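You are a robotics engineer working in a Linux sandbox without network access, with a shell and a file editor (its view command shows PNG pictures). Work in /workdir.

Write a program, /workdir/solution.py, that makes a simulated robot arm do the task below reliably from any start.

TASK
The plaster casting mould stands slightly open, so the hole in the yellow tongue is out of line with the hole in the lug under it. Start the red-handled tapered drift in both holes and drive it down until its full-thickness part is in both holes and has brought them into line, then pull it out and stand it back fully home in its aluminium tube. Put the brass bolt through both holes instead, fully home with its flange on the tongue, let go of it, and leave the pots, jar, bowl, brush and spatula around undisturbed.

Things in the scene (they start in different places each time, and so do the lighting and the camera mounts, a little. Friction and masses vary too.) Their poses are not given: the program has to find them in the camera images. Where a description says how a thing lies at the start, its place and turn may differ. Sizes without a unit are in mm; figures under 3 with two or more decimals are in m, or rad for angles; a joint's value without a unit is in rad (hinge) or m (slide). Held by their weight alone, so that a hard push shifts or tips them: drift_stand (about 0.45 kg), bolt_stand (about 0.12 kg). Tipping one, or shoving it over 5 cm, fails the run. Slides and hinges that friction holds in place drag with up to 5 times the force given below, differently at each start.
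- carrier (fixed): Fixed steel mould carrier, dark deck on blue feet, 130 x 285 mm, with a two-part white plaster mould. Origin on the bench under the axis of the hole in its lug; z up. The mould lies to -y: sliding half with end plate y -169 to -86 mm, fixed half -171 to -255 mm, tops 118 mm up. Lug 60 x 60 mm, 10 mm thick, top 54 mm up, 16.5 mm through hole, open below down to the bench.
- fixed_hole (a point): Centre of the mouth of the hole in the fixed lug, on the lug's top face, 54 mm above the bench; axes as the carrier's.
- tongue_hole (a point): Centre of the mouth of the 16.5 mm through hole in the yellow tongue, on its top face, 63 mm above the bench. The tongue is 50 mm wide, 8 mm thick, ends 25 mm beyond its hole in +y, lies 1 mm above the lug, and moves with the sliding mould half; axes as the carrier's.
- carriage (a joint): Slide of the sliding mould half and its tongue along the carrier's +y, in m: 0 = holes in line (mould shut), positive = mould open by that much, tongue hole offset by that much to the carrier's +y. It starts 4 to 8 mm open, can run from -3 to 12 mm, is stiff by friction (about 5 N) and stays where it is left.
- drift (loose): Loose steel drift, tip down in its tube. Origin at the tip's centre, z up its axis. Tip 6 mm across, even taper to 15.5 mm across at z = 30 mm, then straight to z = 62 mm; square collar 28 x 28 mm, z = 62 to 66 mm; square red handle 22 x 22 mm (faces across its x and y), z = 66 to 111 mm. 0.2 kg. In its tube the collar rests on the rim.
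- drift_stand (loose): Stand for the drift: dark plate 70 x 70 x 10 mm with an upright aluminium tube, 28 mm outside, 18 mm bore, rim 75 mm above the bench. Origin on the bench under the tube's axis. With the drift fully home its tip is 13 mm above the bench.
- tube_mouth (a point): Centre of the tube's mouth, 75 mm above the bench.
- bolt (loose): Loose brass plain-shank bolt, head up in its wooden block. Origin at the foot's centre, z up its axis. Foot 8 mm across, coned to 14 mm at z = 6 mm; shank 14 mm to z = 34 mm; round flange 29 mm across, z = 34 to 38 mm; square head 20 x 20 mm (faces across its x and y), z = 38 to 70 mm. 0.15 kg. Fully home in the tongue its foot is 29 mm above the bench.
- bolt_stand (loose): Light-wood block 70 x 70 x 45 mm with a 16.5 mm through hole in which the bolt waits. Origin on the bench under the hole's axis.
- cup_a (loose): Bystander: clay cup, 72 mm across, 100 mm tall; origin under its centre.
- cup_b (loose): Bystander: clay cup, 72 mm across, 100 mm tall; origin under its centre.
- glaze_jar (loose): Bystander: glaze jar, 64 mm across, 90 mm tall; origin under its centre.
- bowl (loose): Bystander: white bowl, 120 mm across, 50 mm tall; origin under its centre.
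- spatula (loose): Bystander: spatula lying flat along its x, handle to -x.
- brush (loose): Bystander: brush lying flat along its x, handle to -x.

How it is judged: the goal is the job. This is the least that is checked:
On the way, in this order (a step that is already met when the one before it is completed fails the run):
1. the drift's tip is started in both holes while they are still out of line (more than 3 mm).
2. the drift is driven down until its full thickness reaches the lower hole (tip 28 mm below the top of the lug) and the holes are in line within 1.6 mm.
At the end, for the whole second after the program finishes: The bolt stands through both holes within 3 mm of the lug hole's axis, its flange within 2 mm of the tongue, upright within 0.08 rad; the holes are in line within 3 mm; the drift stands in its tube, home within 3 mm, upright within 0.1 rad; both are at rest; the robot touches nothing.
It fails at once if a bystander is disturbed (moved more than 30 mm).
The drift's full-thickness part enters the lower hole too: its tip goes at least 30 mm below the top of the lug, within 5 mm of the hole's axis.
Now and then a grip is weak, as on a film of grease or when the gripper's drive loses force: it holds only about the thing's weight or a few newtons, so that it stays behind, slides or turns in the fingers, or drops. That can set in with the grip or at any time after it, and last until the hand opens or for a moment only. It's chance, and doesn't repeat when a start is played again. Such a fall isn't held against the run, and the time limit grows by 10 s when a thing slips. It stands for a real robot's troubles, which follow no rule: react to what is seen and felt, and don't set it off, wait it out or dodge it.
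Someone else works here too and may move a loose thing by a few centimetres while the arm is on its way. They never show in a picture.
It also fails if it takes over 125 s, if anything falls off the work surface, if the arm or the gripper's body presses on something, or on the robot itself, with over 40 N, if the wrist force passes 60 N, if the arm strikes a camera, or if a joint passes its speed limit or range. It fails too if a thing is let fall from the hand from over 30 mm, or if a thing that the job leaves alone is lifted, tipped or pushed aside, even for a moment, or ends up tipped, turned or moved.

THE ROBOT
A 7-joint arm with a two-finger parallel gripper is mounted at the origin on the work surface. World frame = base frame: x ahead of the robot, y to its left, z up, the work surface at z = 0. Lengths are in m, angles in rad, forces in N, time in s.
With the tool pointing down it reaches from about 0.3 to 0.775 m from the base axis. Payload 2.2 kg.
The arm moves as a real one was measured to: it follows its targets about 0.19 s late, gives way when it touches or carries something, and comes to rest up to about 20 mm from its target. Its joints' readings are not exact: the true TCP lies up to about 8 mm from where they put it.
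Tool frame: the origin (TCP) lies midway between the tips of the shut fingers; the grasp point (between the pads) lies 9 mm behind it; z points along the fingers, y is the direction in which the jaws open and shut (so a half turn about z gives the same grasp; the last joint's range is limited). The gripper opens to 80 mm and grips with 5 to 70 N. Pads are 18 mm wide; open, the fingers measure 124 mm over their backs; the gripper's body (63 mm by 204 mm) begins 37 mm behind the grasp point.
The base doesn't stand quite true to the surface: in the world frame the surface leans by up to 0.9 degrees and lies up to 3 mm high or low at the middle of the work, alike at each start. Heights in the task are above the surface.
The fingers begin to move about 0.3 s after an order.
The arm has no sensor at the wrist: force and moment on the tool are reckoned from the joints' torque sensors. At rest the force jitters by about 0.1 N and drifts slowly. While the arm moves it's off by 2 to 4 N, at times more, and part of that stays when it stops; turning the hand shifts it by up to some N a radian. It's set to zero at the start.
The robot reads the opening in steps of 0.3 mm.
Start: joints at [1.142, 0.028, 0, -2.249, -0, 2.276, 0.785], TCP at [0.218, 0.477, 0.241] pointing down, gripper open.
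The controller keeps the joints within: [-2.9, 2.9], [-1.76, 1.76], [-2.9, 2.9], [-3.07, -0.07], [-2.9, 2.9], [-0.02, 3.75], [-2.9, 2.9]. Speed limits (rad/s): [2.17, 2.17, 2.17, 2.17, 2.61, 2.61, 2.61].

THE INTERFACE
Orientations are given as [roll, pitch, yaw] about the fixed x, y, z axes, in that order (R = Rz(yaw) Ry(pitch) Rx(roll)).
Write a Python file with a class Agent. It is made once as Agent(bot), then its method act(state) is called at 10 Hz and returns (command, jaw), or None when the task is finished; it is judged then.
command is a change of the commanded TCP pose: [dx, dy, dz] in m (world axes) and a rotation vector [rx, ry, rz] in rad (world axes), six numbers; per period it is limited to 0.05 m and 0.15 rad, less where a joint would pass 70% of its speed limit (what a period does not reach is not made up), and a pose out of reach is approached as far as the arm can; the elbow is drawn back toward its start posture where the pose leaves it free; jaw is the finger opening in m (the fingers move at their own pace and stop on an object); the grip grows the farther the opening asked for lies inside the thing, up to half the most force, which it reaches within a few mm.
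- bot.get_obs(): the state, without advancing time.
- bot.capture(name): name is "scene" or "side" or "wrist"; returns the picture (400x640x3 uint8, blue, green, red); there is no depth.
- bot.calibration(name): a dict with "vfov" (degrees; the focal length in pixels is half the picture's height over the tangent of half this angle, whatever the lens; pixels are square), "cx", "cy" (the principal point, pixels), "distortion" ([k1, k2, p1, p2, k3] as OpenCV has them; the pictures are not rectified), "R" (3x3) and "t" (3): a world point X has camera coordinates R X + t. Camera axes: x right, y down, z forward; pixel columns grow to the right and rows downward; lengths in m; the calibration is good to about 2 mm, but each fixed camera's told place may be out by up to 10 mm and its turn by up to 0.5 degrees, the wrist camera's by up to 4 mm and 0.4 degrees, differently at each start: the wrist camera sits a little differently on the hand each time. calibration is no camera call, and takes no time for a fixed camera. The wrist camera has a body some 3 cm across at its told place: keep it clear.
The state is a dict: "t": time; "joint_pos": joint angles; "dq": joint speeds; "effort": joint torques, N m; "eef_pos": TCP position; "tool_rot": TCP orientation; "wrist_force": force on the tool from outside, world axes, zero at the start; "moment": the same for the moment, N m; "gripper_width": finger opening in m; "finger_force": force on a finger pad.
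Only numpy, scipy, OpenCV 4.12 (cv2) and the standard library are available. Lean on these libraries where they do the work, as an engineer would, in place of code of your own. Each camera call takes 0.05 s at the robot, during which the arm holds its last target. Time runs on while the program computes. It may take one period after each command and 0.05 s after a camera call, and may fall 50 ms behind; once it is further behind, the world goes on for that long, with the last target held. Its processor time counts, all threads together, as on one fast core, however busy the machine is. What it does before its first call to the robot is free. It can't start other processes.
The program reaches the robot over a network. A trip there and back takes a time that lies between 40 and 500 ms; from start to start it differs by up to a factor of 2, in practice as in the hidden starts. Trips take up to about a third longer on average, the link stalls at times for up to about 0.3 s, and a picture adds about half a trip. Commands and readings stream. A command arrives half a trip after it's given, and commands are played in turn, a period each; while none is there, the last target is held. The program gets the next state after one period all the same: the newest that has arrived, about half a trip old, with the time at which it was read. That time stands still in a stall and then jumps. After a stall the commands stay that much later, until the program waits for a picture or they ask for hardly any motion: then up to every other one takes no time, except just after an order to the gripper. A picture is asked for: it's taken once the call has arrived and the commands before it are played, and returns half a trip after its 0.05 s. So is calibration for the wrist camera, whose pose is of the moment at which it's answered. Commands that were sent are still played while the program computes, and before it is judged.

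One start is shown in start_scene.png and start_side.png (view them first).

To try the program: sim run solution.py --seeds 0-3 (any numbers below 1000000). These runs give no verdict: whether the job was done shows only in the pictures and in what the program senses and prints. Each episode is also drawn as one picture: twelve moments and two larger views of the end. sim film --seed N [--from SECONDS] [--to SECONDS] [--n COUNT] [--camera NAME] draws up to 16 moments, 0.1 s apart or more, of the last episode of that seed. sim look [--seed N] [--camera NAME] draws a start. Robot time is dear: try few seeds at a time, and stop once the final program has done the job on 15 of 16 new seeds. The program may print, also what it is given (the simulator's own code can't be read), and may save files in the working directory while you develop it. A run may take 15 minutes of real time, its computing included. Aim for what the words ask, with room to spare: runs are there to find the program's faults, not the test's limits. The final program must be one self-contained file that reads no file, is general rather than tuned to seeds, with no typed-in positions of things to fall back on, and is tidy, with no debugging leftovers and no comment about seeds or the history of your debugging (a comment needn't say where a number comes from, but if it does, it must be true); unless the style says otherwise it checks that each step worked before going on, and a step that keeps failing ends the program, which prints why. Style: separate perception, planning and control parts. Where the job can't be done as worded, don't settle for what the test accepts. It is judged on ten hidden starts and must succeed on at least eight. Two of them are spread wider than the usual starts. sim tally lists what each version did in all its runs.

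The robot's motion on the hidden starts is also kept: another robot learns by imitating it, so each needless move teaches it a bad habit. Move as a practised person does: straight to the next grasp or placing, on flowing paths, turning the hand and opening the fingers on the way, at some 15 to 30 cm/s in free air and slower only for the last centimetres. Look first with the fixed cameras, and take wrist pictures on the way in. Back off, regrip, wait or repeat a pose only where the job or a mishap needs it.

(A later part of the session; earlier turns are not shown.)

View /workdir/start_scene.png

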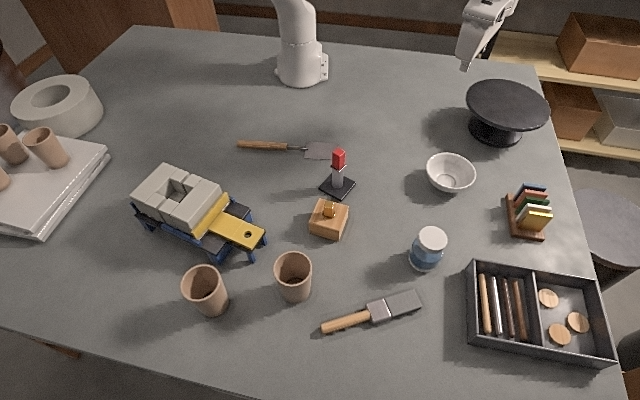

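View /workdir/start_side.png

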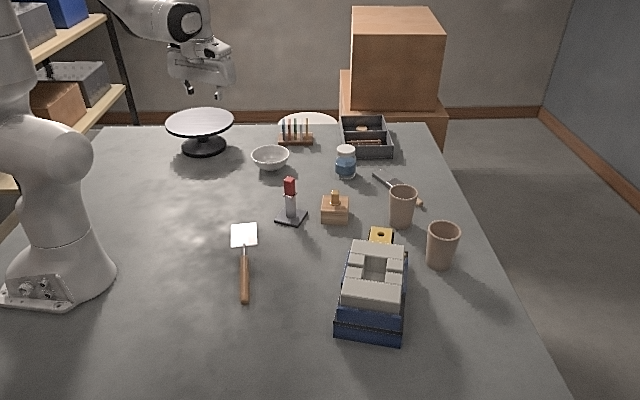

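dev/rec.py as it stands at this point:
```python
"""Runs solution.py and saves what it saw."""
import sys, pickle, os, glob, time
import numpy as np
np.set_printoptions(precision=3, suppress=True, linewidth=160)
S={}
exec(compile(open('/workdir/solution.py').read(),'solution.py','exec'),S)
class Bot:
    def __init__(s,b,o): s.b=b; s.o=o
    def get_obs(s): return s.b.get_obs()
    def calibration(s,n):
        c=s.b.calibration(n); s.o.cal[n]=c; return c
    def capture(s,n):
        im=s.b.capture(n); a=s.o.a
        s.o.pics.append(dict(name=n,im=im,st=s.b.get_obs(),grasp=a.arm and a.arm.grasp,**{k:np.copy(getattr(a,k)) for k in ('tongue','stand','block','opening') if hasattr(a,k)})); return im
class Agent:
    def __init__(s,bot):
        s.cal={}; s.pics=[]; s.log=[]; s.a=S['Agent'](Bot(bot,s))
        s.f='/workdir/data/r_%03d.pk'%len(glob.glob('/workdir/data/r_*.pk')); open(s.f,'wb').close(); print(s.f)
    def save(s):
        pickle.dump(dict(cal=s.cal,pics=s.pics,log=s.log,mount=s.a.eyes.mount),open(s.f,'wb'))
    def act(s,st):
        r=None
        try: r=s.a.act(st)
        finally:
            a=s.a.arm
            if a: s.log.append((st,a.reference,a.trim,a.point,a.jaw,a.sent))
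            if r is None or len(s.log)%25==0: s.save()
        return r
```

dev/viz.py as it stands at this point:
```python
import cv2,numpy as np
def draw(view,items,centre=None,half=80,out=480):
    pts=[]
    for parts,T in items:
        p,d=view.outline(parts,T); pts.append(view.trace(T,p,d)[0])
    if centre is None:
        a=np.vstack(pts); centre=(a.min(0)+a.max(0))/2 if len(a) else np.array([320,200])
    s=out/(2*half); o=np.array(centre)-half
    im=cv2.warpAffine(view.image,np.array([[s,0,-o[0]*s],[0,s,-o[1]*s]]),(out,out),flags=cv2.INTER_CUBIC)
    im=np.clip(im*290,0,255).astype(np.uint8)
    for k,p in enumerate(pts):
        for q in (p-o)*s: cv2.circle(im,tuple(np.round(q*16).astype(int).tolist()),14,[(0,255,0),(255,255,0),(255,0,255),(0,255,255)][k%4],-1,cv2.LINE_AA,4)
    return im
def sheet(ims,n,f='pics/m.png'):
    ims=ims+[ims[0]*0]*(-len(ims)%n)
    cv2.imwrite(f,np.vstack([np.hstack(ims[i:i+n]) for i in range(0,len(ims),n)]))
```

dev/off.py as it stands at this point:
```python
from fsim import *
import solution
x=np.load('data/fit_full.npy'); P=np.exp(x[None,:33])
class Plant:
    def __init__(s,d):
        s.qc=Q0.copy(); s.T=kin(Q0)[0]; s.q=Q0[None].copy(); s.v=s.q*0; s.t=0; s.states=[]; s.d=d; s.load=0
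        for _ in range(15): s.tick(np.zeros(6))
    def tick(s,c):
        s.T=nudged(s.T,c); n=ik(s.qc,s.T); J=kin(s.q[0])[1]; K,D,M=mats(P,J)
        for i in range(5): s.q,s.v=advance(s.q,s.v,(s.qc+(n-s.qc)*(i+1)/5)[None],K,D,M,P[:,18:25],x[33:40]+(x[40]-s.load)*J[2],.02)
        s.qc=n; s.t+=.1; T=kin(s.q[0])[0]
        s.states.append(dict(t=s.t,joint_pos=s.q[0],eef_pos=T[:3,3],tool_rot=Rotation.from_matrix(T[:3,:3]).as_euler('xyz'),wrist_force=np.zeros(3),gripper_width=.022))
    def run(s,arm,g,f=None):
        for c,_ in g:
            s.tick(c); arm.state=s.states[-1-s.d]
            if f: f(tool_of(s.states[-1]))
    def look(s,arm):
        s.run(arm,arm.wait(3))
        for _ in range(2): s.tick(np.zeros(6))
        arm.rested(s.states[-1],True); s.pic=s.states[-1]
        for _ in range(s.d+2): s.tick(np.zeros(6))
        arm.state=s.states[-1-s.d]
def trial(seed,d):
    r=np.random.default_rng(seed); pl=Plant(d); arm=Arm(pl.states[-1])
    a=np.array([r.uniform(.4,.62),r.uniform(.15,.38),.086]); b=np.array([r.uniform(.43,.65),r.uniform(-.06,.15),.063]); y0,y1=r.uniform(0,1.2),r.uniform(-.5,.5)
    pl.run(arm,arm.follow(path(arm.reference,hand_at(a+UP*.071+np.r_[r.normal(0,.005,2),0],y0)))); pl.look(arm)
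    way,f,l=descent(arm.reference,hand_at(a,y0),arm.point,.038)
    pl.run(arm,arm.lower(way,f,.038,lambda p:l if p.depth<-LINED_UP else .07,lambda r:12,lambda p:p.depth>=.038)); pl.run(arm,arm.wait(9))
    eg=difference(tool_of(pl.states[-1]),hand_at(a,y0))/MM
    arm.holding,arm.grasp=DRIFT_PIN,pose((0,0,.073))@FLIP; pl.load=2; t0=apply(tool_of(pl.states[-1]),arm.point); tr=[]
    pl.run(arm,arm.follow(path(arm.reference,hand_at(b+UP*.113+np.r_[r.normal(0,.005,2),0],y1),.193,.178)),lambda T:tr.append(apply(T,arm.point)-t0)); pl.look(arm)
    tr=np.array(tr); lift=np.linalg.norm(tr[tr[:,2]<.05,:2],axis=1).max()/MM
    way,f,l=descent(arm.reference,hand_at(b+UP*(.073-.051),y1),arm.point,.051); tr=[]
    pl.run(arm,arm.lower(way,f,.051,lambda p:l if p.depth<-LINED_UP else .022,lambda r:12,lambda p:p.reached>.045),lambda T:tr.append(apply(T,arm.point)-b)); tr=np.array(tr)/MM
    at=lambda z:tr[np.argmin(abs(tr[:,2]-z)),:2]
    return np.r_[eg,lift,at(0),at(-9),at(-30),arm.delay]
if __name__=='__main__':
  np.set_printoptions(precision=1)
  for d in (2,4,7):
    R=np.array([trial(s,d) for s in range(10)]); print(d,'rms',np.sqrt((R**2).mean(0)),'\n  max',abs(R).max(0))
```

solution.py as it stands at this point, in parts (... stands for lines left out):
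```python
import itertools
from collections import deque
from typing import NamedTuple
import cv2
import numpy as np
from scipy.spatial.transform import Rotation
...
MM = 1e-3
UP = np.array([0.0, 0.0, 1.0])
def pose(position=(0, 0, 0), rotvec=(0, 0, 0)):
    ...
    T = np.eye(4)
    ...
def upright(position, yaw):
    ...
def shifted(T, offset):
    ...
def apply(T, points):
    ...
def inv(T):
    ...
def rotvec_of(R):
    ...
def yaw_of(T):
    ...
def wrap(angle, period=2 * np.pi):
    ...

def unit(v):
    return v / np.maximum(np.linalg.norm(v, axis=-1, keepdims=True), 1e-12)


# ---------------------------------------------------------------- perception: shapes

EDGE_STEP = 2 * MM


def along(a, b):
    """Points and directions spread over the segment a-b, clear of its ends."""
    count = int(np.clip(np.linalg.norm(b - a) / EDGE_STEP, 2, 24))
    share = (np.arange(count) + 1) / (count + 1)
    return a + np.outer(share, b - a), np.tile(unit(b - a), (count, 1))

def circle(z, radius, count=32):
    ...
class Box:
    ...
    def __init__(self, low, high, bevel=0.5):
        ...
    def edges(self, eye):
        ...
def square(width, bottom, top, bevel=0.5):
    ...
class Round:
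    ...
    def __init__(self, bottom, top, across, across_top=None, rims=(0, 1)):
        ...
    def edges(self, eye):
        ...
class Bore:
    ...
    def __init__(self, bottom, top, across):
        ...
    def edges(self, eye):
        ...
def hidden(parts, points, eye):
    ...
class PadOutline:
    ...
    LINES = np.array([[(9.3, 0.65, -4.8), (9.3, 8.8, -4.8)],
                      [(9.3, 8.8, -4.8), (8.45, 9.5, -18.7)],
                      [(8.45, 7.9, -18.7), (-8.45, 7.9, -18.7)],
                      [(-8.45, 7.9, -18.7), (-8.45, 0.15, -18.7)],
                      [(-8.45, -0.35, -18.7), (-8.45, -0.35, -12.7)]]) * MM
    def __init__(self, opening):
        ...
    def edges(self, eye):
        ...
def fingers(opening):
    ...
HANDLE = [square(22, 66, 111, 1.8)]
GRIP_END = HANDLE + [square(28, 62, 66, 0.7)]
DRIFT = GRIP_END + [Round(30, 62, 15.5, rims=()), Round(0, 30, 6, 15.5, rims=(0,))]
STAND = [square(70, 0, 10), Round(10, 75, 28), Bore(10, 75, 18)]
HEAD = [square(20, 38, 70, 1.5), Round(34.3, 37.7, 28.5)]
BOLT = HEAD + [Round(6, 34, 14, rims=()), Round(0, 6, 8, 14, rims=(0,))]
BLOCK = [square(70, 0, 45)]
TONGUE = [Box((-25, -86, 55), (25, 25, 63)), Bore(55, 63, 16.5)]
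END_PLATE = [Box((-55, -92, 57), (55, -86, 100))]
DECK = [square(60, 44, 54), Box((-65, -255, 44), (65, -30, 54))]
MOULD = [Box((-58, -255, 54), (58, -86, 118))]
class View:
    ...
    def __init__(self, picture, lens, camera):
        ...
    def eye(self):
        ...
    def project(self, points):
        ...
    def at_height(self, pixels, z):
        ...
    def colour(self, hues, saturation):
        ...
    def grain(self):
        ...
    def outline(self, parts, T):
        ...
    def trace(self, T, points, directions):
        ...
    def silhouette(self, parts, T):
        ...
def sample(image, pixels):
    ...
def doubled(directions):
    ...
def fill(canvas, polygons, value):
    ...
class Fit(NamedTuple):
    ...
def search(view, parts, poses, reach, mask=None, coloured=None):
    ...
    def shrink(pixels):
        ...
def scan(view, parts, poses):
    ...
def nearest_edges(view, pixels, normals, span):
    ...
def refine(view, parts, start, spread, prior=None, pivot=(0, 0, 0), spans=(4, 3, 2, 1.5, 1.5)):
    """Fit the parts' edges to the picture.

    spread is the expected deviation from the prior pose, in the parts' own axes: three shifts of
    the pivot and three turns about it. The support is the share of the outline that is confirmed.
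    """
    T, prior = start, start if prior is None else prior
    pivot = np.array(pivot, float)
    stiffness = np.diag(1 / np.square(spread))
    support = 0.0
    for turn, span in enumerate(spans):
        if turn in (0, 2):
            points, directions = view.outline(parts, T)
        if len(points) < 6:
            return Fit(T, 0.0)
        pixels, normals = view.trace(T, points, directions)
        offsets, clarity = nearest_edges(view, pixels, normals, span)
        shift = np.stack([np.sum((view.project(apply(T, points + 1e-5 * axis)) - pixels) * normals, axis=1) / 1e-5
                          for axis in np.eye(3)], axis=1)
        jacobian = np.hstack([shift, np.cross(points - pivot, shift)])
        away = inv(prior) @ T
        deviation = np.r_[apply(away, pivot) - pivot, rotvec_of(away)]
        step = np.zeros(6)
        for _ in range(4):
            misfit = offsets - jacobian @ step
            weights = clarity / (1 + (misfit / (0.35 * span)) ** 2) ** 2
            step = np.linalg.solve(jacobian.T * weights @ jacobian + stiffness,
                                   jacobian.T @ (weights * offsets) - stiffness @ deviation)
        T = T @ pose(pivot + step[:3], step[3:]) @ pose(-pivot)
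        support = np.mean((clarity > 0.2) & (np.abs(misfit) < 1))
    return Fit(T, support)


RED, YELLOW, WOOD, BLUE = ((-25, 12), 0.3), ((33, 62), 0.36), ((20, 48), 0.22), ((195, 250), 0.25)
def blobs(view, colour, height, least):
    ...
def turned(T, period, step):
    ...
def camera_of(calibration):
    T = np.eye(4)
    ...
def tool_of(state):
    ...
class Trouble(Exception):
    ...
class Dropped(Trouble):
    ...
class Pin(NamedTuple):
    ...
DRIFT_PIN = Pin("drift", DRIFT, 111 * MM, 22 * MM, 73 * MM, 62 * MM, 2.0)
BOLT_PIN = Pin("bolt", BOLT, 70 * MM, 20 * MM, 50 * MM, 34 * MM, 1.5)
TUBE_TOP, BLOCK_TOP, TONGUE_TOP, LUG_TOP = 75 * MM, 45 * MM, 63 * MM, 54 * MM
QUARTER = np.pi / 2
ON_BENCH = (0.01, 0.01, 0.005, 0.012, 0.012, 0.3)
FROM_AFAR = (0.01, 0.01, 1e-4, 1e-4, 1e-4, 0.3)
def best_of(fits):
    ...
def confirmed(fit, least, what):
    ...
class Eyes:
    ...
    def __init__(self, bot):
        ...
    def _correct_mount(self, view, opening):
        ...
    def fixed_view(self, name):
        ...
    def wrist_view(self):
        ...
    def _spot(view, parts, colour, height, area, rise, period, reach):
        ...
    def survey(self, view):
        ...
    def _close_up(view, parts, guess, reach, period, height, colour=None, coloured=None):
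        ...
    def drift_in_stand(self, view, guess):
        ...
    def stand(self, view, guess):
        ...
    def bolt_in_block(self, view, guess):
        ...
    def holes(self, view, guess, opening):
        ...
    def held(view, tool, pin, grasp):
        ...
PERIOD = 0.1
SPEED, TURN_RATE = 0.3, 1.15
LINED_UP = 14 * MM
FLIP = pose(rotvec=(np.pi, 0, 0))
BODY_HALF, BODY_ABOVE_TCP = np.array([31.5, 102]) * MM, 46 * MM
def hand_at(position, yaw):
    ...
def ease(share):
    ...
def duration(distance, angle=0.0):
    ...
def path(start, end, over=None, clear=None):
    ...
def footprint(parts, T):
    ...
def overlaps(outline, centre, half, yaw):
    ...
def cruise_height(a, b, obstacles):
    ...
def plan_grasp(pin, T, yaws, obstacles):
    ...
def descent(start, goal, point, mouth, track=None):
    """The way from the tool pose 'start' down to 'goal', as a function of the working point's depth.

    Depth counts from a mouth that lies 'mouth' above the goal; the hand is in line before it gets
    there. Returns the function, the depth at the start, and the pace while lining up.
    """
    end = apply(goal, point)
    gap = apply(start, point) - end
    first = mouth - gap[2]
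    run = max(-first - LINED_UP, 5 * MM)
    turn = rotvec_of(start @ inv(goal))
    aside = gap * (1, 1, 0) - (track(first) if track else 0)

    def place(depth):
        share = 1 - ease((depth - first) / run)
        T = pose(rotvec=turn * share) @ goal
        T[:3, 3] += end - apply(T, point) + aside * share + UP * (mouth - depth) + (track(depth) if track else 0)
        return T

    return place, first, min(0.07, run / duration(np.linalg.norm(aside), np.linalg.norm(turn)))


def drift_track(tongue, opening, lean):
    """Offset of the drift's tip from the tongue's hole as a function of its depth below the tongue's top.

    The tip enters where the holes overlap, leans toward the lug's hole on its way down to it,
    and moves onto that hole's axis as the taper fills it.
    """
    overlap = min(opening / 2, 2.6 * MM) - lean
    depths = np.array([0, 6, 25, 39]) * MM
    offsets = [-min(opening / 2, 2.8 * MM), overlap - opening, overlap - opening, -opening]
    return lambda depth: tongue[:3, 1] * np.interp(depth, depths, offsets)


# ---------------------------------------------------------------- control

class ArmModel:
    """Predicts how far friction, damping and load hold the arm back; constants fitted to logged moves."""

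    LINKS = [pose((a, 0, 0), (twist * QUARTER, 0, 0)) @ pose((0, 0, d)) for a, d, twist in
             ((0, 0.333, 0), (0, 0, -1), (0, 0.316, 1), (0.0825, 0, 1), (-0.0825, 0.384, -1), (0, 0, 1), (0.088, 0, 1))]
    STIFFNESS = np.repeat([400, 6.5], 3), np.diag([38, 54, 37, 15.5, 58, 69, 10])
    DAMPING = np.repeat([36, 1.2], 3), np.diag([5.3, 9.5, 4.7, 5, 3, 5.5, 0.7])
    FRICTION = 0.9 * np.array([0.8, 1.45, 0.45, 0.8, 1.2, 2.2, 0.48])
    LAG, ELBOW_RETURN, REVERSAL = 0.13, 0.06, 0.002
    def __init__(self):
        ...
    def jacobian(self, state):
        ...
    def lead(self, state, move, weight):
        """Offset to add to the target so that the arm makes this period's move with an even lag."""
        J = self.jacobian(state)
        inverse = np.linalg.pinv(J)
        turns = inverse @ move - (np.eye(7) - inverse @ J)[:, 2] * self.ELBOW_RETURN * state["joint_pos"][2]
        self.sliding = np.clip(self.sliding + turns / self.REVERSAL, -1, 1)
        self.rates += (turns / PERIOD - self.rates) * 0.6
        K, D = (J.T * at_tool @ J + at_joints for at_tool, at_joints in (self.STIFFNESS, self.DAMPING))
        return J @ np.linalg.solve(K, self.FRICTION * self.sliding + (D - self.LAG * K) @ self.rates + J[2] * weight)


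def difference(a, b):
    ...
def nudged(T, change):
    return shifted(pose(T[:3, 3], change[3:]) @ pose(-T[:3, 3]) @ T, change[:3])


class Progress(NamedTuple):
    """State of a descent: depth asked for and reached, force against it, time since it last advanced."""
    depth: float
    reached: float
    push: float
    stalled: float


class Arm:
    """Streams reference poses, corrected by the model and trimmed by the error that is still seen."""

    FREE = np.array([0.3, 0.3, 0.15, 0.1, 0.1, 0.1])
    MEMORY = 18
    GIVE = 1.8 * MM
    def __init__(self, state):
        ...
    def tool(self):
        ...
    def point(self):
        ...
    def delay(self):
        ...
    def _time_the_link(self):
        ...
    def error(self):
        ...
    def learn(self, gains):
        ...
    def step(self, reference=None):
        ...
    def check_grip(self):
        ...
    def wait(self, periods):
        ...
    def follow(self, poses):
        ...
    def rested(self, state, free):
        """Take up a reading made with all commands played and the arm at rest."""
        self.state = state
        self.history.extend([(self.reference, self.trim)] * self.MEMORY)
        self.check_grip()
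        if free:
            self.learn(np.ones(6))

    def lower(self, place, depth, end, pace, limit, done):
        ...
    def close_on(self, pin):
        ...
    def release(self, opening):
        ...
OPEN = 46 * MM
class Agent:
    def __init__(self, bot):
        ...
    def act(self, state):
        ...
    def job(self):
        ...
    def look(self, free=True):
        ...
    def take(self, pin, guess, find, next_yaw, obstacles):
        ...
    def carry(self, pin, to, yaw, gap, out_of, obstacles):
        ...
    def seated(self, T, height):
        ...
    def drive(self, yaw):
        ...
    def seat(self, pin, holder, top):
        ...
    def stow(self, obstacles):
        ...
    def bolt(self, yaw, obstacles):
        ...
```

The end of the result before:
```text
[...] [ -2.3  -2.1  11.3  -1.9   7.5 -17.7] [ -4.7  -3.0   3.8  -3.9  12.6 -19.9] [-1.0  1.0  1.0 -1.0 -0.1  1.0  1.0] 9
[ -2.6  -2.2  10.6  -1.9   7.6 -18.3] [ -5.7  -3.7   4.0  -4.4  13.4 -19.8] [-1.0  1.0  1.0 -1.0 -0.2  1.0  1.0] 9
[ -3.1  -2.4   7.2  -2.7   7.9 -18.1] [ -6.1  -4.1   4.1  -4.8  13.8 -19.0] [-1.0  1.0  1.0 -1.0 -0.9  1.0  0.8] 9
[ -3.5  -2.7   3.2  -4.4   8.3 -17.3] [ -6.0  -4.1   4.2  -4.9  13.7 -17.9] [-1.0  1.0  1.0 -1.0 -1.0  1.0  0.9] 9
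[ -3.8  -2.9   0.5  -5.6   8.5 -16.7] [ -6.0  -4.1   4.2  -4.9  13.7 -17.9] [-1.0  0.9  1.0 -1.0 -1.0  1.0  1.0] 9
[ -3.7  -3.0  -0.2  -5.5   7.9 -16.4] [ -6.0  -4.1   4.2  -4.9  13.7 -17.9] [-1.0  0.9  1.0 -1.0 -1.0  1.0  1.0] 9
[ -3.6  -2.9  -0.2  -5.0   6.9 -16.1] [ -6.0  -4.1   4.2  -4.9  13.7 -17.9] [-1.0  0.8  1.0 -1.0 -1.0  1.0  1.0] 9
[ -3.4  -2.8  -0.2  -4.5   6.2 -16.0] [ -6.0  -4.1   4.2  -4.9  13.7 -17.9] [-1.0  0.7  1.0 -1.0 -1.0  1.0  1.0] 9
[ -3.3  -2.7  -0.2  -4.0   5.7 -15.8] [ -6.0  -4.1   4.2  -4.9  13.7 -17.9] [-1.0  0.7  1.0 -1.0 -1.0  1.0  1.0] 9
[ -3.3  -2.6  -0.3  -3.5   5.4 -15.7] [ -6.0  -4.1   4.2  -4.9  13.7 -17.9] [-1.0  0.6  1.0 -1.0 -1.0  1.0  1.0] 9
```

```bash
cd /workdir; python3 - <<'E'
s=open('dev/rest.py').read()
s=s.replace('''    FRICTION = 0.9''','''    INERTIA = np.repeat([5.5, 0], 3), np.diag([0.27, 1.5, 0.22, 0.03, 0.04, 0.3, 0.05])
    FRICTION = 0.9''')
s=s.replace('''        self.rates += (turns / PERIOD - self.rates) * 0.6
        K, D = (J.T * at_tool @ J + at_joints for at_tool, at_joints in (self.STIFFNESS, self.DAMPING))
        return J @ np.linalg.solve(K, self.FRICTION * self.sliding + (D - self.LAG * K) @ self.rates + J[2] * weight)
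''','''        speeding = (turns / PERIOD - self.rates) * self.ALPHA
        self.rates += speeding
        K, D, M = (J.T * at_tool @ J + at_joints for at_tool, at_joints in (self.STIFFNESS, self.DAMPING, self.INERTIA))
        torque = self.FRICTION * self.sliding + (D - self.LAG * K) @ self.rates + self.MG * M @ speeding / PERIOD + J[2] * weight
        return J @ np.linalg.solve(K, torque)
''').replace("    LAG, ELBOW","    ALPHA, MG = 0.6, 1\n    LAG, ELBOW").replace("self.learn(np.ones(6))","self.learn(self.REST)").replace("    MEMORY = 18","    REST = np.ones(6)\n    MEMORY = 18")
open('dev/rest.py','w').write(s)
s=open('dev/off.py').read()
s=s.replace("s.q=Q0[None].copy()","s.q=np.array([[1.1419,0.0356,0,-2.2479,0,2.2764,0.7854]])")
s=s[:s.index("if __name__")]+'''if __name__=='__main__':
  np.set_printoptions(precision=1,floatmode='fixed')
  from multiprocessing import Pool
  def go(c):
    ArmModel.MG,Arm.REST,ArmModel.LAG,g,ArmModel.ALPHA=c; Arm.FREE=np.array([.3,.3,.15,.1,.1,.1])*g
    R=np.array([trial(s,(2,4,6)[s%3]) for s in range(12)]); return c,np.sqrt((R**2).mean(0)),abs(R).max(0)
  for c,a,b in Pool(4).map(go,[(m,r,l,g,al) for m in (0,.5,1) for r in (0,.5,1) for l,al in ((.13,.6),(.16,.5)) for g in (1,)]): print(c,a[:-1],b[[0,1,2,6,7,8]])
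'''
open('dev/off.py','w').write(s)
E
cat dev/perc.py dev/rest.py > solution.py; python3 dev/off.py
```

```text
(0, 0, 0.13, 1, 0.6) [2.1 1.2 2.6 4.7 4.9 3.8 0.8 1.1 0.4 0.7 0.5 0.7 0.5] [3.0 2.3 4.0 1.3 2.1 1.1]
(0, 0, 0.16, 1, 0.5) [1.4 0.9 2.2 4.7 4.8 3.7 0.7 1.2 0.5 0.8 0.5 0.7 0.5] [1.9 1.6 3.8 1.1 2.4 0.7]
(0, 0.5, 0.13, 1, 0.6) [1.9 0.8 2.0 4.2 5.1 2.7 0.8 1.0 0.5 0.7 0.6 0.7 0.6] [3.1 1.4 4.3 1.3 2.1 1.0]
(0, 0.5, 0.16, 1, 0.5) [1.5 1.0 1.8 4.6 4.9 3.6 0.7 1.2 0.6 0.8 0.6 0.7 0.6] [2.1 1.8 4.2 1.1 2.3 0.9]
(0, 1, 0.13, 1, 0.6) [1.8 0.8 1.7 5.2 6.7 3.4 0.8 1.1 0.5 0.8 0.7 0.8 0.6] [2.8 1.3 4.4 1.3 2.3 0.8]
(0, 1, 0.16, 1, 0.5) [1.7 1.1 1.6 5.5 6.6 4.3 0.8 1.3 0.6 0.9 0.6 0.8 0.5] [2.4 2.0 4.5 1.3 2.5 0.9]
(0.5, 0, 0.13, 1, 0.6) [1.1 0.9 2.0 4.1 5.5 3.7 0.8 1.3 0.4 0.8 0.4 0.8 0.5] [1.6 1.7 3.0 1.3 2.6 0.6]
(0.5, 0, 0.16, 1, 0.5) [0.8 0.8 1.8 4.3 5.3 3.8 0.8 1.4 0.6 0.8 0.5 0.9 0.6] [1.6 2.0 3.1 1.2 2.8 0.9]
(0.5, 0.5, 0.13, 1, 0.6) [1.3 0.9 1.6 3.8 5.4 2.8 0.8 1.2 0.5 0.7 0.5 0.8 0.5] [1.9 1.7 3.3 1.3 2.3 0.8]
(0.5, 0.5, 0.16, 1, 0.5) [1.0 0.9 1.6 4.4 5.2 3.8 0.7 1.4 0.7 0.9 0.6 0.9 0.5] [2.1 2.0 3.6 1.1 2.5 1.0]
(0.5, 1, 0.13, 1, 0.6) [1.5 1.0 1.5 4.8 6.7 3.5 0.7 1.3 0.5 0.8 0.5 0.8 0.5] [2.7 1.6 3.5 1.2 2.7 0.8]
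(0.5, 1, 0.16, 1, 0.5) [1.2 1.0 1.5 5.1 6.5 4.8 0.7 1.5 0.7 1.0 0.6 1.0 0.5] [2.8 2.0 4.0 1.1 2.9 1.3]
(1, 0, 0.13, 1, 0.6) [0.9 0.7 1.8 3.9 6.0 3.7 1.3 1.5 0.5 0.9 0.5 1.1 0.6] [1.4 1.6 2.7 1.8 2.8 1.0]
(1, 0, 0.16, 1, 0.5) [0.8 0.9 1.6 4.0 5.7 3.8 1.3 1.8 0.7 1.3 0.6 1.3 0.7] [1.8 1.9 2.8 1.8 3.2 1.1]
(1, 0.5, 0.13, 1, 0.6) [1.1 0.9 1.6 3.7 5.9 3.0 1.3 1.7 0.5 1.0 0.5 1.1 0.6] [2.2 1.5 2.8 1.7 2.7 0.9]
(1, 0.5, 0.16, 1, 0.5) [1.2 1.1 1.6 4.3 5.7 4.3 1.2 1.8 0.8 1.1 0.7 1.1 0.7] [2.4 1.9 3.3 1.7 2.9 1.3]
(1, 1, 0.13, 1, 0.6) [1.3 1.0 1.5 4.6 7.1 3.9 1.2 1.6 0.6 1.1 0.5 1.1 0.6] [3.0 1.7 2.9 1.6 2.7 1.0]
(1, 1, 0.16, 1, 0.5) [1.4 1.2 1.6 5.0 6.8 5.4 1.2 1.8 0.8 1.3 0.7 1.3 0.7] [3.2 2.0 3.6 1.6 3.3 1.5]
```

```bash
cd /workdir; python3 - <<'E'
s=open('dev/rest.py').read()
s=s.replace("    ALPHA, MG = 0.6, 1\n","").replace("self.ALPHA","0.6").replace("self.MG * M","0.5 * M").replace("    REST = np.ones(6)\n","").replace("self.learn(self.REST)","self.learn(0.4)")
s=s.replace("min(0.07, run /","min(0.055, run /")
open('dev/rest.py','w').write(s)
E
cat dev/perc.py dev/rest.py > solution.py; sim run dev/rec.py --seeds 0-3
```

```text
seed 0: ran (22.98 s, 1.52 s of it while the program computed)
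  peaks (forces smoothed over 0.04 s; joint_speed as a share of its limit): {'wrist_N': 16.22, 'joint_speed': 0.43}
  printed:
    /workdir/data/r_004.pk
    take drift [563.967 199.76   16.69 ] 0.08338821191554875 [548.689 201.408  12.999] 0.17224835190413476 6
      closed 21.645 34.94706451892853 [ 0.697 -1.02   1.5    1.009 -0.634  2.301]
    held drift 0.91 0.90 [ 0.61   0.    71.494] [-0.944  0.53  72.981 -0.007 -0.003  0.001] [-1.433  0.567 73.817 -0.006 -0.002 -0.001]
    holes [445.095 106.011   0.317] [-0.007 -0.004 -0.489] 6.7717204130016135
    driven Progress(depth=np.float64(0.0560787530200178), reached=np.float64(0.04677945516007381), push=np.float64(5.843056472166699), stalled=0.0) 13.0
    held drift 0.72 0.73 [-0.944  0.53  72.981] [-0.232  0.673 72.969 -0.008  0.007 -0.002] [ 0.809  0.48  72.88  -0.006  0.021 -0.002]
    holes [442.988 103.967   1.581] [-0.002 -0.013 -0.483] 3.4721170271042046 tip [-0.322 -3.118  7.238]
    held drift 0.92 0.91 [-0.232  0.673 72.969] [-0.115  0.453 73.434 -0.005  0.012 -0.   ] [-0.131  0.455 73.47  -0.005  0.012 -0.   ]
    stand [564.022 199.341  -3.655] [563.967 199.76    3.69 ] [-0.024 -0.004  0.028]
    Stopped: blocked 57 mm in, with 16 N 21.4083
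seed 1: ran (37.41 s, 1.92 s of it while the program computed)
  peaks (forces smoothed over 0.04 s; joint_speed as a share of its limit): {'wrist_N': 8.56, 'joint_speed': 0.48}
  printed:
    /workdir/data/r_002.pk
    take drift [590.998 341.172  17.004] -0.03985312239692484 [588.666 345.127  13.   ] -0.02725322588400262 7
      closed 21.978 34.77193772792816 [-0.015  0.426  1.808 -4.461  0.645  2.765]
    held drift 0.89 0.87 [ 0.41   0.    71.176] [-1.094  1.164 73.117 -0.014 -0.02  -0.001] [-0.881  1.138 72.523 -0.013 -0.014 -0.005]
    holes [606.153 127.028   3.928] [-0.005 -0.001  0.439] 5.036427405785582
    driven Progress(depth=np.float64(0.05692491626277503), reached=np.float64(0.04501268782485718), push=np.float64(4.617359443558463), stalled=0.0) 14.6
    held drift 0.61 0.70 [-1.094  1.164 73.117] [-1.54   1.134 71.981 -0.015 -0.025 -0.   ] [-1.297  1.066 72.599 -0.014 -0.024 -0.   ]
    holes [604.651 126.816   2.23 ] [-0.005 -0.     0.437] 3.089385249998411 tip [ 0.005 -2.542 10.482]
    held drift 0.91 0.88 [-1.297  1.066 72.599] [-0.873  1.108 72.682 -0.014 -0.019  0.002] [-1.113  1.091 73.06  -0.013 -0.021  0.003]
    stand [592.31  340.791   3.48 ] [590.998 341.172   4.004] [-0.005 -0.018  0.032]
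    seated Progress(depth=0.066, reached=np.float64(0.06308499787090799), push=np.float64(1.7997921691683092), stalled=0.1916000000000011) 21.9583
    take bolt [372.78  362.128   7.056] -0.38737293636951314 [379.915 363.124  10.996] -0.39501745827805035 7
      closed 19.647000000000002 34.82257783412933 [ 2.06   1.257 -0.741 -2.846  0.307 -2.227]
    held bolt 0.86 0.86 [ 1.937  0.    50.734] [ 2.83   0.391 47.521 -0.009 -0.    -0.001] [ 2.88   0.391 47.418 -0.009 -0.001 -0.001]
    holes [607.114 124.074   2.312] [-0.009 -0.002  0.444] 1.4919024400261716
    seated Progress(depth=0.038000000000000006, reached=np.float64(0.03461529448082299), push=np.float64(1.8904169577823158), stalled=0.20840000000000458) 33.8417
seed 2: ran (37.13 s, 1.92 s of it while the program computed)
  peaks (forces smoothed over 0.04 s; joint_speed as a share of its limit): {'wrist_N': 9.71, 'joint_speed': 0.63}
  printed:
    /workdir/data/r_001.pk
    take drift [573.618 265.692  16.632] -0.030304557870584184 [567.399 278.103  13.   ] -0.09366823754706573 8
      closed 21.645 34.997422099113464 [ 1.856  0.632  0.408  2.174 -8.425  5.142]
    held drift 0.83 0.87 [ 1.832  0.    72.589] [ 0.675  0.198 73.027 -0.002  0.006 -0.002] [ 1.884  0.439 73.871 -0.003  0.03  -0.003]
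    holes [482.375 141.542  -1.806] [ 0.     0.002 -0.418] 7.425080806487627
    driven Progress(depth=np.float64(0.0544734746759389), reached=np.float64(0.047579189953002934), push=np.float64(3.741680716960806), stalled=0.0) 14.4917
    held drift 0.72 0.69 [ 0.675  0.198 73.027] [ 1.895  0.22  73.179 -0.003  0.02  -0.   ] [ 3.408  0.028 72.757 -0.001  0.039 -0.001]
    holes [480.915 140.088   1.146] [-0.    -0.006 -0.416] 3.455824067145341 tip [ 0.78  -2.765  8.985]
    held drift 0.90 0.90 [ 1.895  0.22  73.179] [ 1.972  0.252 72.885 -0.003  0.022 -0.001] [ 1.977  0.254 72.87  -0.003  0.022 -0.002]
    stand [574.428 266.162   2.503] [573.618 265.692   3.632] [-0.009 -0.007 -0.2  ]
    seated Progress(depth=0.066, reached=np.float64(0.061443398474290575), push=np.float64(2.482103977584747), stalled=0.1999999999999993) 22.1583
    take bolt [451.295 321.686  11.827] 0.425817492472779 [448.989 330.508  10.998] 0.35579288014061244 8
      closed 19.98 34.754358530044556 [ 2.701  0.457 -0.959 -0.907  3.006  3.612]
    held bolt 0.66 0.72 [ 2.654  0.    50.958] [ 2.085 -0.012 50.417  0.004 -0.005  0.   ] [ 3.284  0.105 52.072  0.002  0.054 -0.   ]
    holes [481.313 136.073   0.336] [-0.002 -0.008 -0.413] 1.0048607784573504
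    seated Progress(depth=np.float64(0.038717863265606556), reached=np.float64(0.032587390571165505), push=np.float64(3.2325205939526693), stalled=0.20830000000000126) 33.4
seed 3: ran (34.43 s, 1.95 s of it while the program computed)
  peaks (forces smoothed over 0.04 s; joint_speed as a share of its limit): {'wrist_N': 9.32, 'joint_speed': 0.52}
  printed:
    /workdir/data/r_003.pk
    take drift [536.27  157.185  15.406] 0.29295087958825594 [536.026 164.429  13.   ] 0.2994996414108103 6
      closed 21.645 34.95986044406891 [-0.263 -0.107  1.019  1.138  1.442  2.886]
    held drift 0.82 0.82 [-0.287  0.    71.977] [-0.77   0.797 72.739 -0.009  0.    -0.   ] [-0.77   0.796 72.742 -0.009  0.    -0.   ]
    holes [435.53   34.668  -2.559] [0.001 0.002 0.073] 4.540040464680958
    driven Progress(depth=np.float64(0.056620851007682695), reached=np.float64(0.0472028836723829), push=np.float64(6.304548298139588), stalled=0.0) 13.65
    held drift 0.56 0.65 [-0.77   0.797 72.739] [-0.994  0.734 72.114 -0.009 -0.001 -0.001] [ 1.524  0.828 72.205 -0.01   0.032 -0.001]
    holes [437.2    35.667   3.519] [-0.    -0.001  0.068] 2.815168755006134 tip [ 1.214 -2.283  6.654]
    held drift 0.84 0.85 [ 1.524  0.828 72.205] [-0.567  0.856 73.021 -0.009  0.006  0.001] [-0.848  0.883 73.047 -0.01   0.002  0.001]
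    stand [538.281 156.499   0.706] [536.27  157.185   2.406] [-0.011 -0.012  0.181]
    seated Progress(depth=0.066, reached=np.float64(0.0613634905939604), push=np.float64(2.5126563043510983), stalled=0.20000000000000284) 20.3333
    take bolt [637.862 193.317  14.998] 0.5335918116310083 [634.804 201.269  11.001] 0.5479070161690496 6
      closed 19.98 34.80531692504883 [ 0.326 -0.598 -1.318 -5.741 -0.18  -2.159]
    held bolt 0.77 0.78 [-0.031  0.    51.306] [-0.399  0.449 51.945 -0.004 -0.005 -0.   ] [-0.614  0.55  52.267 -0.008 -0.003  0.002]
    holes [437.068  32.11    0.051] [-0.002 -0.002  0.074] 1.1381765070190537
    seated Progress(depth=np.float64(0.038761643728001394), reached=np.float64(0.03279602385124085), push=np.float64(3.185641613405314), stalled=0.1999999999999993) 31.0333
seed 0 drawn, picture: /workdir/pics/film_25_0.png
seed 1 drawn, picture: /workdir/pics/film_25_1.png
seed 2 drawn, picture: /workdir/pics/film_25_2.png
seed 3 drawn, picture: /workdir/pics/film_25_3.png
4 run
```

```bash
cd /workdir; cat > dev/t6.py <<'E'
import sys,pickle,time; sys.path.insert(0,'.')
from solution import *; from viz import *
np.set_printoptions(precision=2,suppress=True,linewidth=200)
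E_=Eyes.__new__(Eyes); ims=[]
for r in sys.argv[1:]:
  d=pickle.load(open('data/r_%03d.pk'%int(r),'rb'))
  for k in (3,4,5):
    p=d['pics'][k]; T=tool_of(p['st'])
    v=View(p['im'],d['cal']['wrist'],T@d['mount']); v.blockers=[(fingers(p['st']['gripper_width']),T),(DRIFT,T@p['grasp'])]
    if k==5:
        s=E_.stand(v,p['stand']); ims.append(draw(v,[(STAND,s)],half=65,out=600))
    else:
        t,o=E_.holes(v,p['tongue'] if k==3 else p['tongue']@pose((0,-p['opening']+MM,0)),.006 if k==3 else MM); b=v.blockers.pop()
        a=draw(v,[(TONGUE,t)],v.project(apply(t,(0,-.015,.06))),90,600); v.blockers.append(b)
        ims.append(np.maximum(a,draw(v,[([TONGUE[1]],t),(DECK,t@pose((0,-o,0)))],v.project(apply(t,(0,-.015,.06))),90,600)))
sheet(ims,3)
E
python3 dev/t6.py 4 1 3
```

View /workdir/pics/m.png

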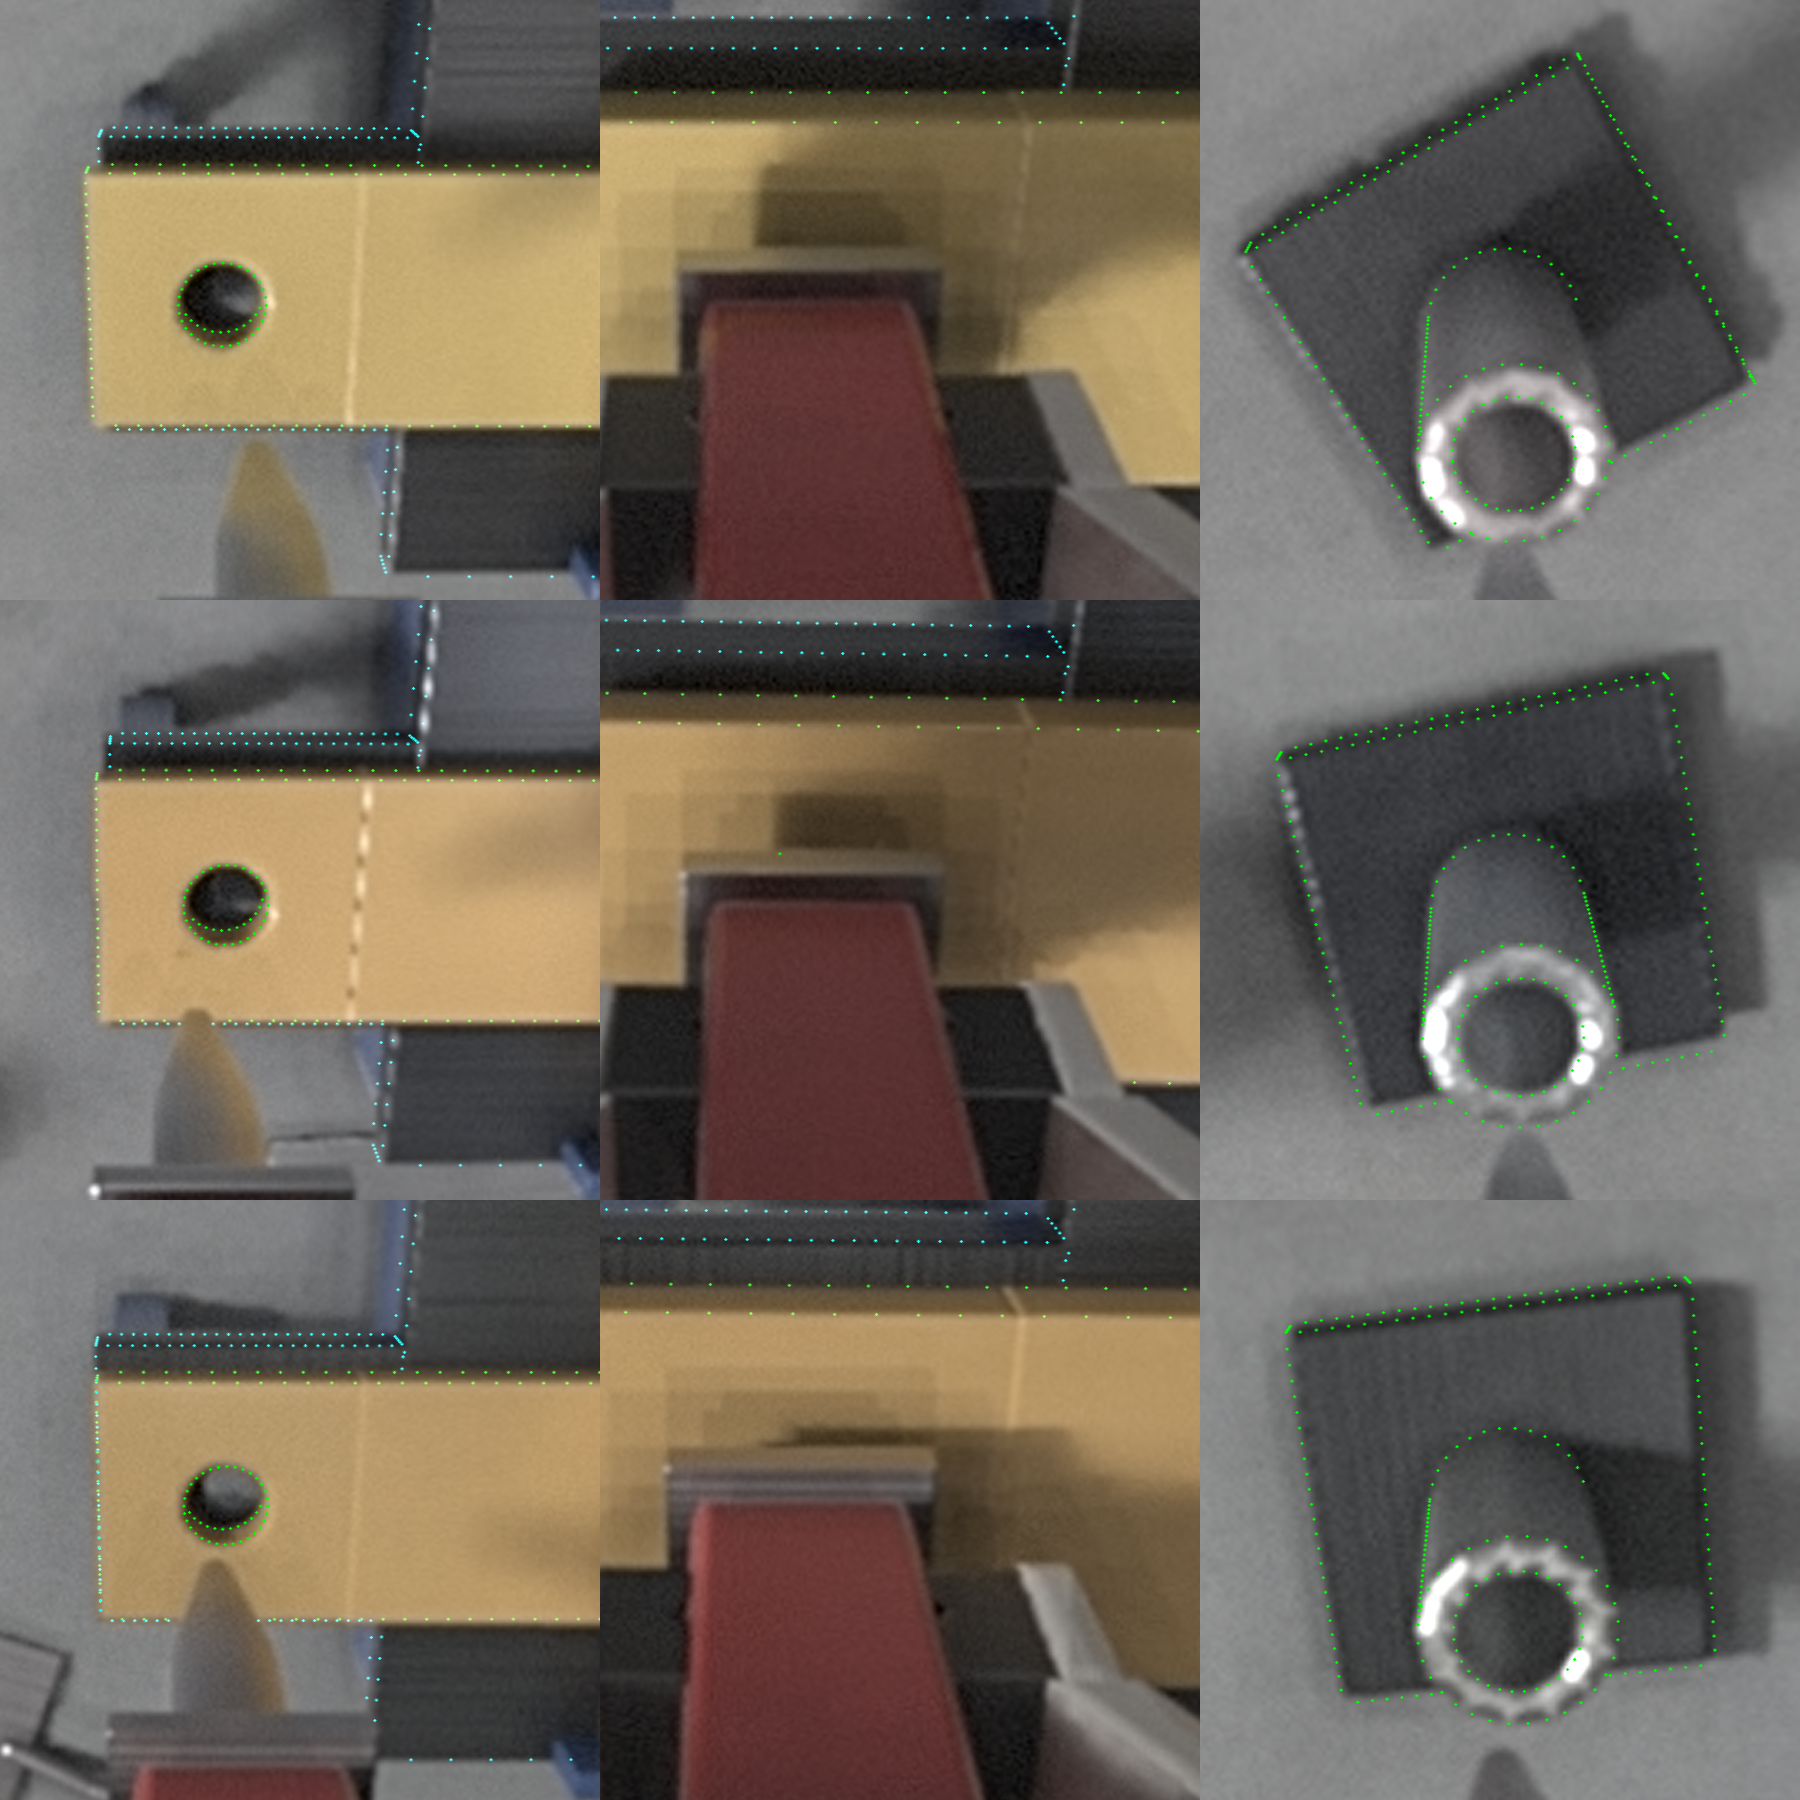

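```bash
cd /workdir; python3 - <<'E'
s=open('dev/perc.py').read()
s=s.replace("            weights = clarity / (1 + (misfit / (0.35 * span)) ** 2) ** 2\n","            weights = clarity / (1 + (misfit / (0.35 * span)) ** 2) ** 2 * OUTLINE_WEIGHT / len(points)\n")
s=s.replace("EDGE_STEP = 2 * MM\n","EDGE_STEP = 2 * MM\nOUTLINE_WEIGHT = 120\n")
open('dev/perc.py','w').write(s)
E
cat dev/perc.py dev/rest.py > solution.py
cat > dev/t7.py <<'E'
import sys,pickle,time; sys.path.insert(0,'.')
from solution import *; from viz import *
np.set_printoptions(precision=2,suppress=True,linewidth=200)
D=[pickle.load(open('data/r_%03d.pk'%r,'rb')) for r in (4,2,1,3)]
def view(d,k,pin=None):
    p=d['pics'][k]; T=tool_of(p['st']); v=View(p['im'],d['cal']['wrist'],T@d['mount']); v.blockers=[(fingers(p['st']['gripper_width']),T)]
    if pin: v.blockers.append((pin,T@p['grasp']))
    return v,p
print('stand truth 1.3 2.4 3.05 1.35')
for b in (.5,1,1.5,2,2.5):
    F=[]
    for d in D:
        v,p=view(d,5,DRIFT); F.append(Eyes._close_up(v,[square(70,0,10,b)]+STAND[1:],p['stand'],.01,QUARTER,TUBE_TOP))
    print(b,np.array([f.pose[2,3]/MM for f in F]),np.array([f.support for f in F]))
print('handle truth 15.2 15.1 16.2 14.7')
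for b in (1,1.4,1.8):
    F=[]
    for d in D:
        v,p=view(d,2); F.append(Eyes._close_up(v,[square(22,66,111,b),GRIP_END[1]],shifted(d['pics'][3]['stand'],UP*.011),.01,QUARTER,.09))
    print(b,np.array([f.pose[2,3]/MM for f in F]),np.array([f.support for f in F]))
print('block')
for b in (.5,1,1.5,2,3):
    F=[]
    for d in D[1:]:
        v,p=view(d,6); F.append(Eyes._close_up(v,[square(70,0,45,b)],p['block'],.03,QUARTER,.045,WOOD))
    print(b,np.array([f.pose[2,3]/MM for f in F]),np.array([f.support for f in F]))
print('tongue truth ? 1.7 1.7 1.2')
for bt in (.3,.8,1.3):
 for b in (.5,1.2,2):
  out=[]
  for k in (3,7):
    F=[];O=[]
    for d in D[k//7:]:
        v,p=view(d,k,DRIFT if k==3 else BOLT); TG=[Box((-25,-86,55),(25,25,63),bt),TONGUE[1]]
        t=Eyes._close_up(v,TG,p['tongue'],.025,.24,TONGUE_TOP,YELLOW).pose; o=.006 if k==3 else .001
        dk=lambda o:[Box((-30,-30-o/MM,44),(30,30-o/MM,54),bt),Box((-65,-255,44),(65,-30-o/MM,54),b)]
        v.blockers.append((END_PLATE+MOULD,t))
        for it in range(2):
            v.blockers.append((TG,t))
            f=best_of(refine(v,dk(0),t@pose((0,-o+dy*MM,0)),(2e-4,.004,2e-4,1e-3,1e-3,1e-3),spans=(2,1.5,1.5)) for dy in (0,-1.5,1.5)); o=(inv(f.pose)@t)[1,3]; v.blockers.pop()
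            f=refine(v,TG+dk(o),t,ON_BENCH,pivot=UP*.063,spans=(2,2,1.5,1.5)); t=f.pose
        F.append(f);O.append(o/MM)
    out+=[np.array([f.pose[2,3]/MM for f in F]),np.array(O),'%.2f'%np.mean([f.support for f in F])]
  print(bt,b,*out)
E
python3 dev/t7.py
```

```text
stand truth 1.3 2.4 3.05 1.35
0.5 [-2.76  3.5   2.99  1.73] [0.59 0.7  0.72 0.68]
1 [-2.31  4.16  2.08  2.15] [0.62 0.74 0.67 0.7 ]
1.5 [-1.93  4.72  2.58  2.39] [0.62 0.75 0.66 0.71]
2 [-1.41  4.75  2.55  2.14] [0.62 0.73 0.65 0.71]
2.5 [-1.9   5.03  1.48  2.19] [0.61 0.74 0.74 0.64]
handle truth 15.2 15.1 16.2 14.7
1 [15.53 16.64 15.82 14.15] [0.91 0.9  0.88 0.91]
1.4 [16.29 17.   16.39 14.76] [0.91 0.85 0.92 0.88]
1.8 [16.79 17.35 16.74 15.71] [0.91 0.84 0.9  0.83]
block
0.5 [-3.85  0.92  4.12] [0.86 0.79 0.88]
1 [-3.53  1.14  4.74] [0.85 0.83 0.89]
1.5 [0.37 1.43 5.35] [0.8  0.84 0.89]
2 [0.82 1.95 5.96] [0.85 0.84 0.95]
3 [3.63 2.35 7.18] [0.95 0.92 0.94]
tongue truth ? 1.7 1.7 1.2
0.3 0.5 [-0.   -1.49 -2.56 -2.73] [6.92 4.36 7.17 4.56] 0.73 [2.97 1.04 0.37] [1.55 1.19 1.15] 0.85
0.3 1.2 [ 0.01 -1.59 -2.13 -2.76] [6.77 8.89 4.87 4.53] 0.73 [3.17 0.85 0.64] [1.48 0.96 1.15] 0.84
0.3 2 [ 0.11 -1.63 -2.08 -2.82] [6.51 4.29 8.07 4.49] 0.73 [2.85 0.96 0.49] [1.45 0.97 1.14] 0.83
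0.8 0.5 [ 0.58  4.01 -1.7  -2.58] [6.88 4.89 8.28 4.52] 0.75 [3.3  1.29 1.11] [1.62 1.05 1.28] 0.85
0.8 1.2 [ 0.57  3.89 -1.8  -2.51] [6.69 4.89 7.2  4.52] 0.75 [3.56 1.5  1.16] [1.47 0.99 1.2 ] 0.86
0.8 2 [ 0.64  4.19 -1.42 -2.55] [6.48 4.15 7.95 4.51] 0.74 [3.41 1.43 1.07] [1.43 0.96 1.14] 0.83
1.3 0.5 [ 1.29  5.02 -1.29  0.54] [6.63 4.28 4.83 4.24] 0.74 [3.58 1.76 1.65] [1.59 1.08 1.39] 0.85
1.3 1.2 [ 1.25  4.86 -1.07  0.77] [6.53 4.59 7.97 4.22] 0.76 [3.87 2.01 1.68] [1.53 1.03 1.22] 0.85
1.3 2 [ 1.26  4.86 -1.13  1.09] [6.42 4.38 7.8  4.54] 0.76 [3.91 2.6  1.71] [1.37 1.03 1.17] 0.85
```

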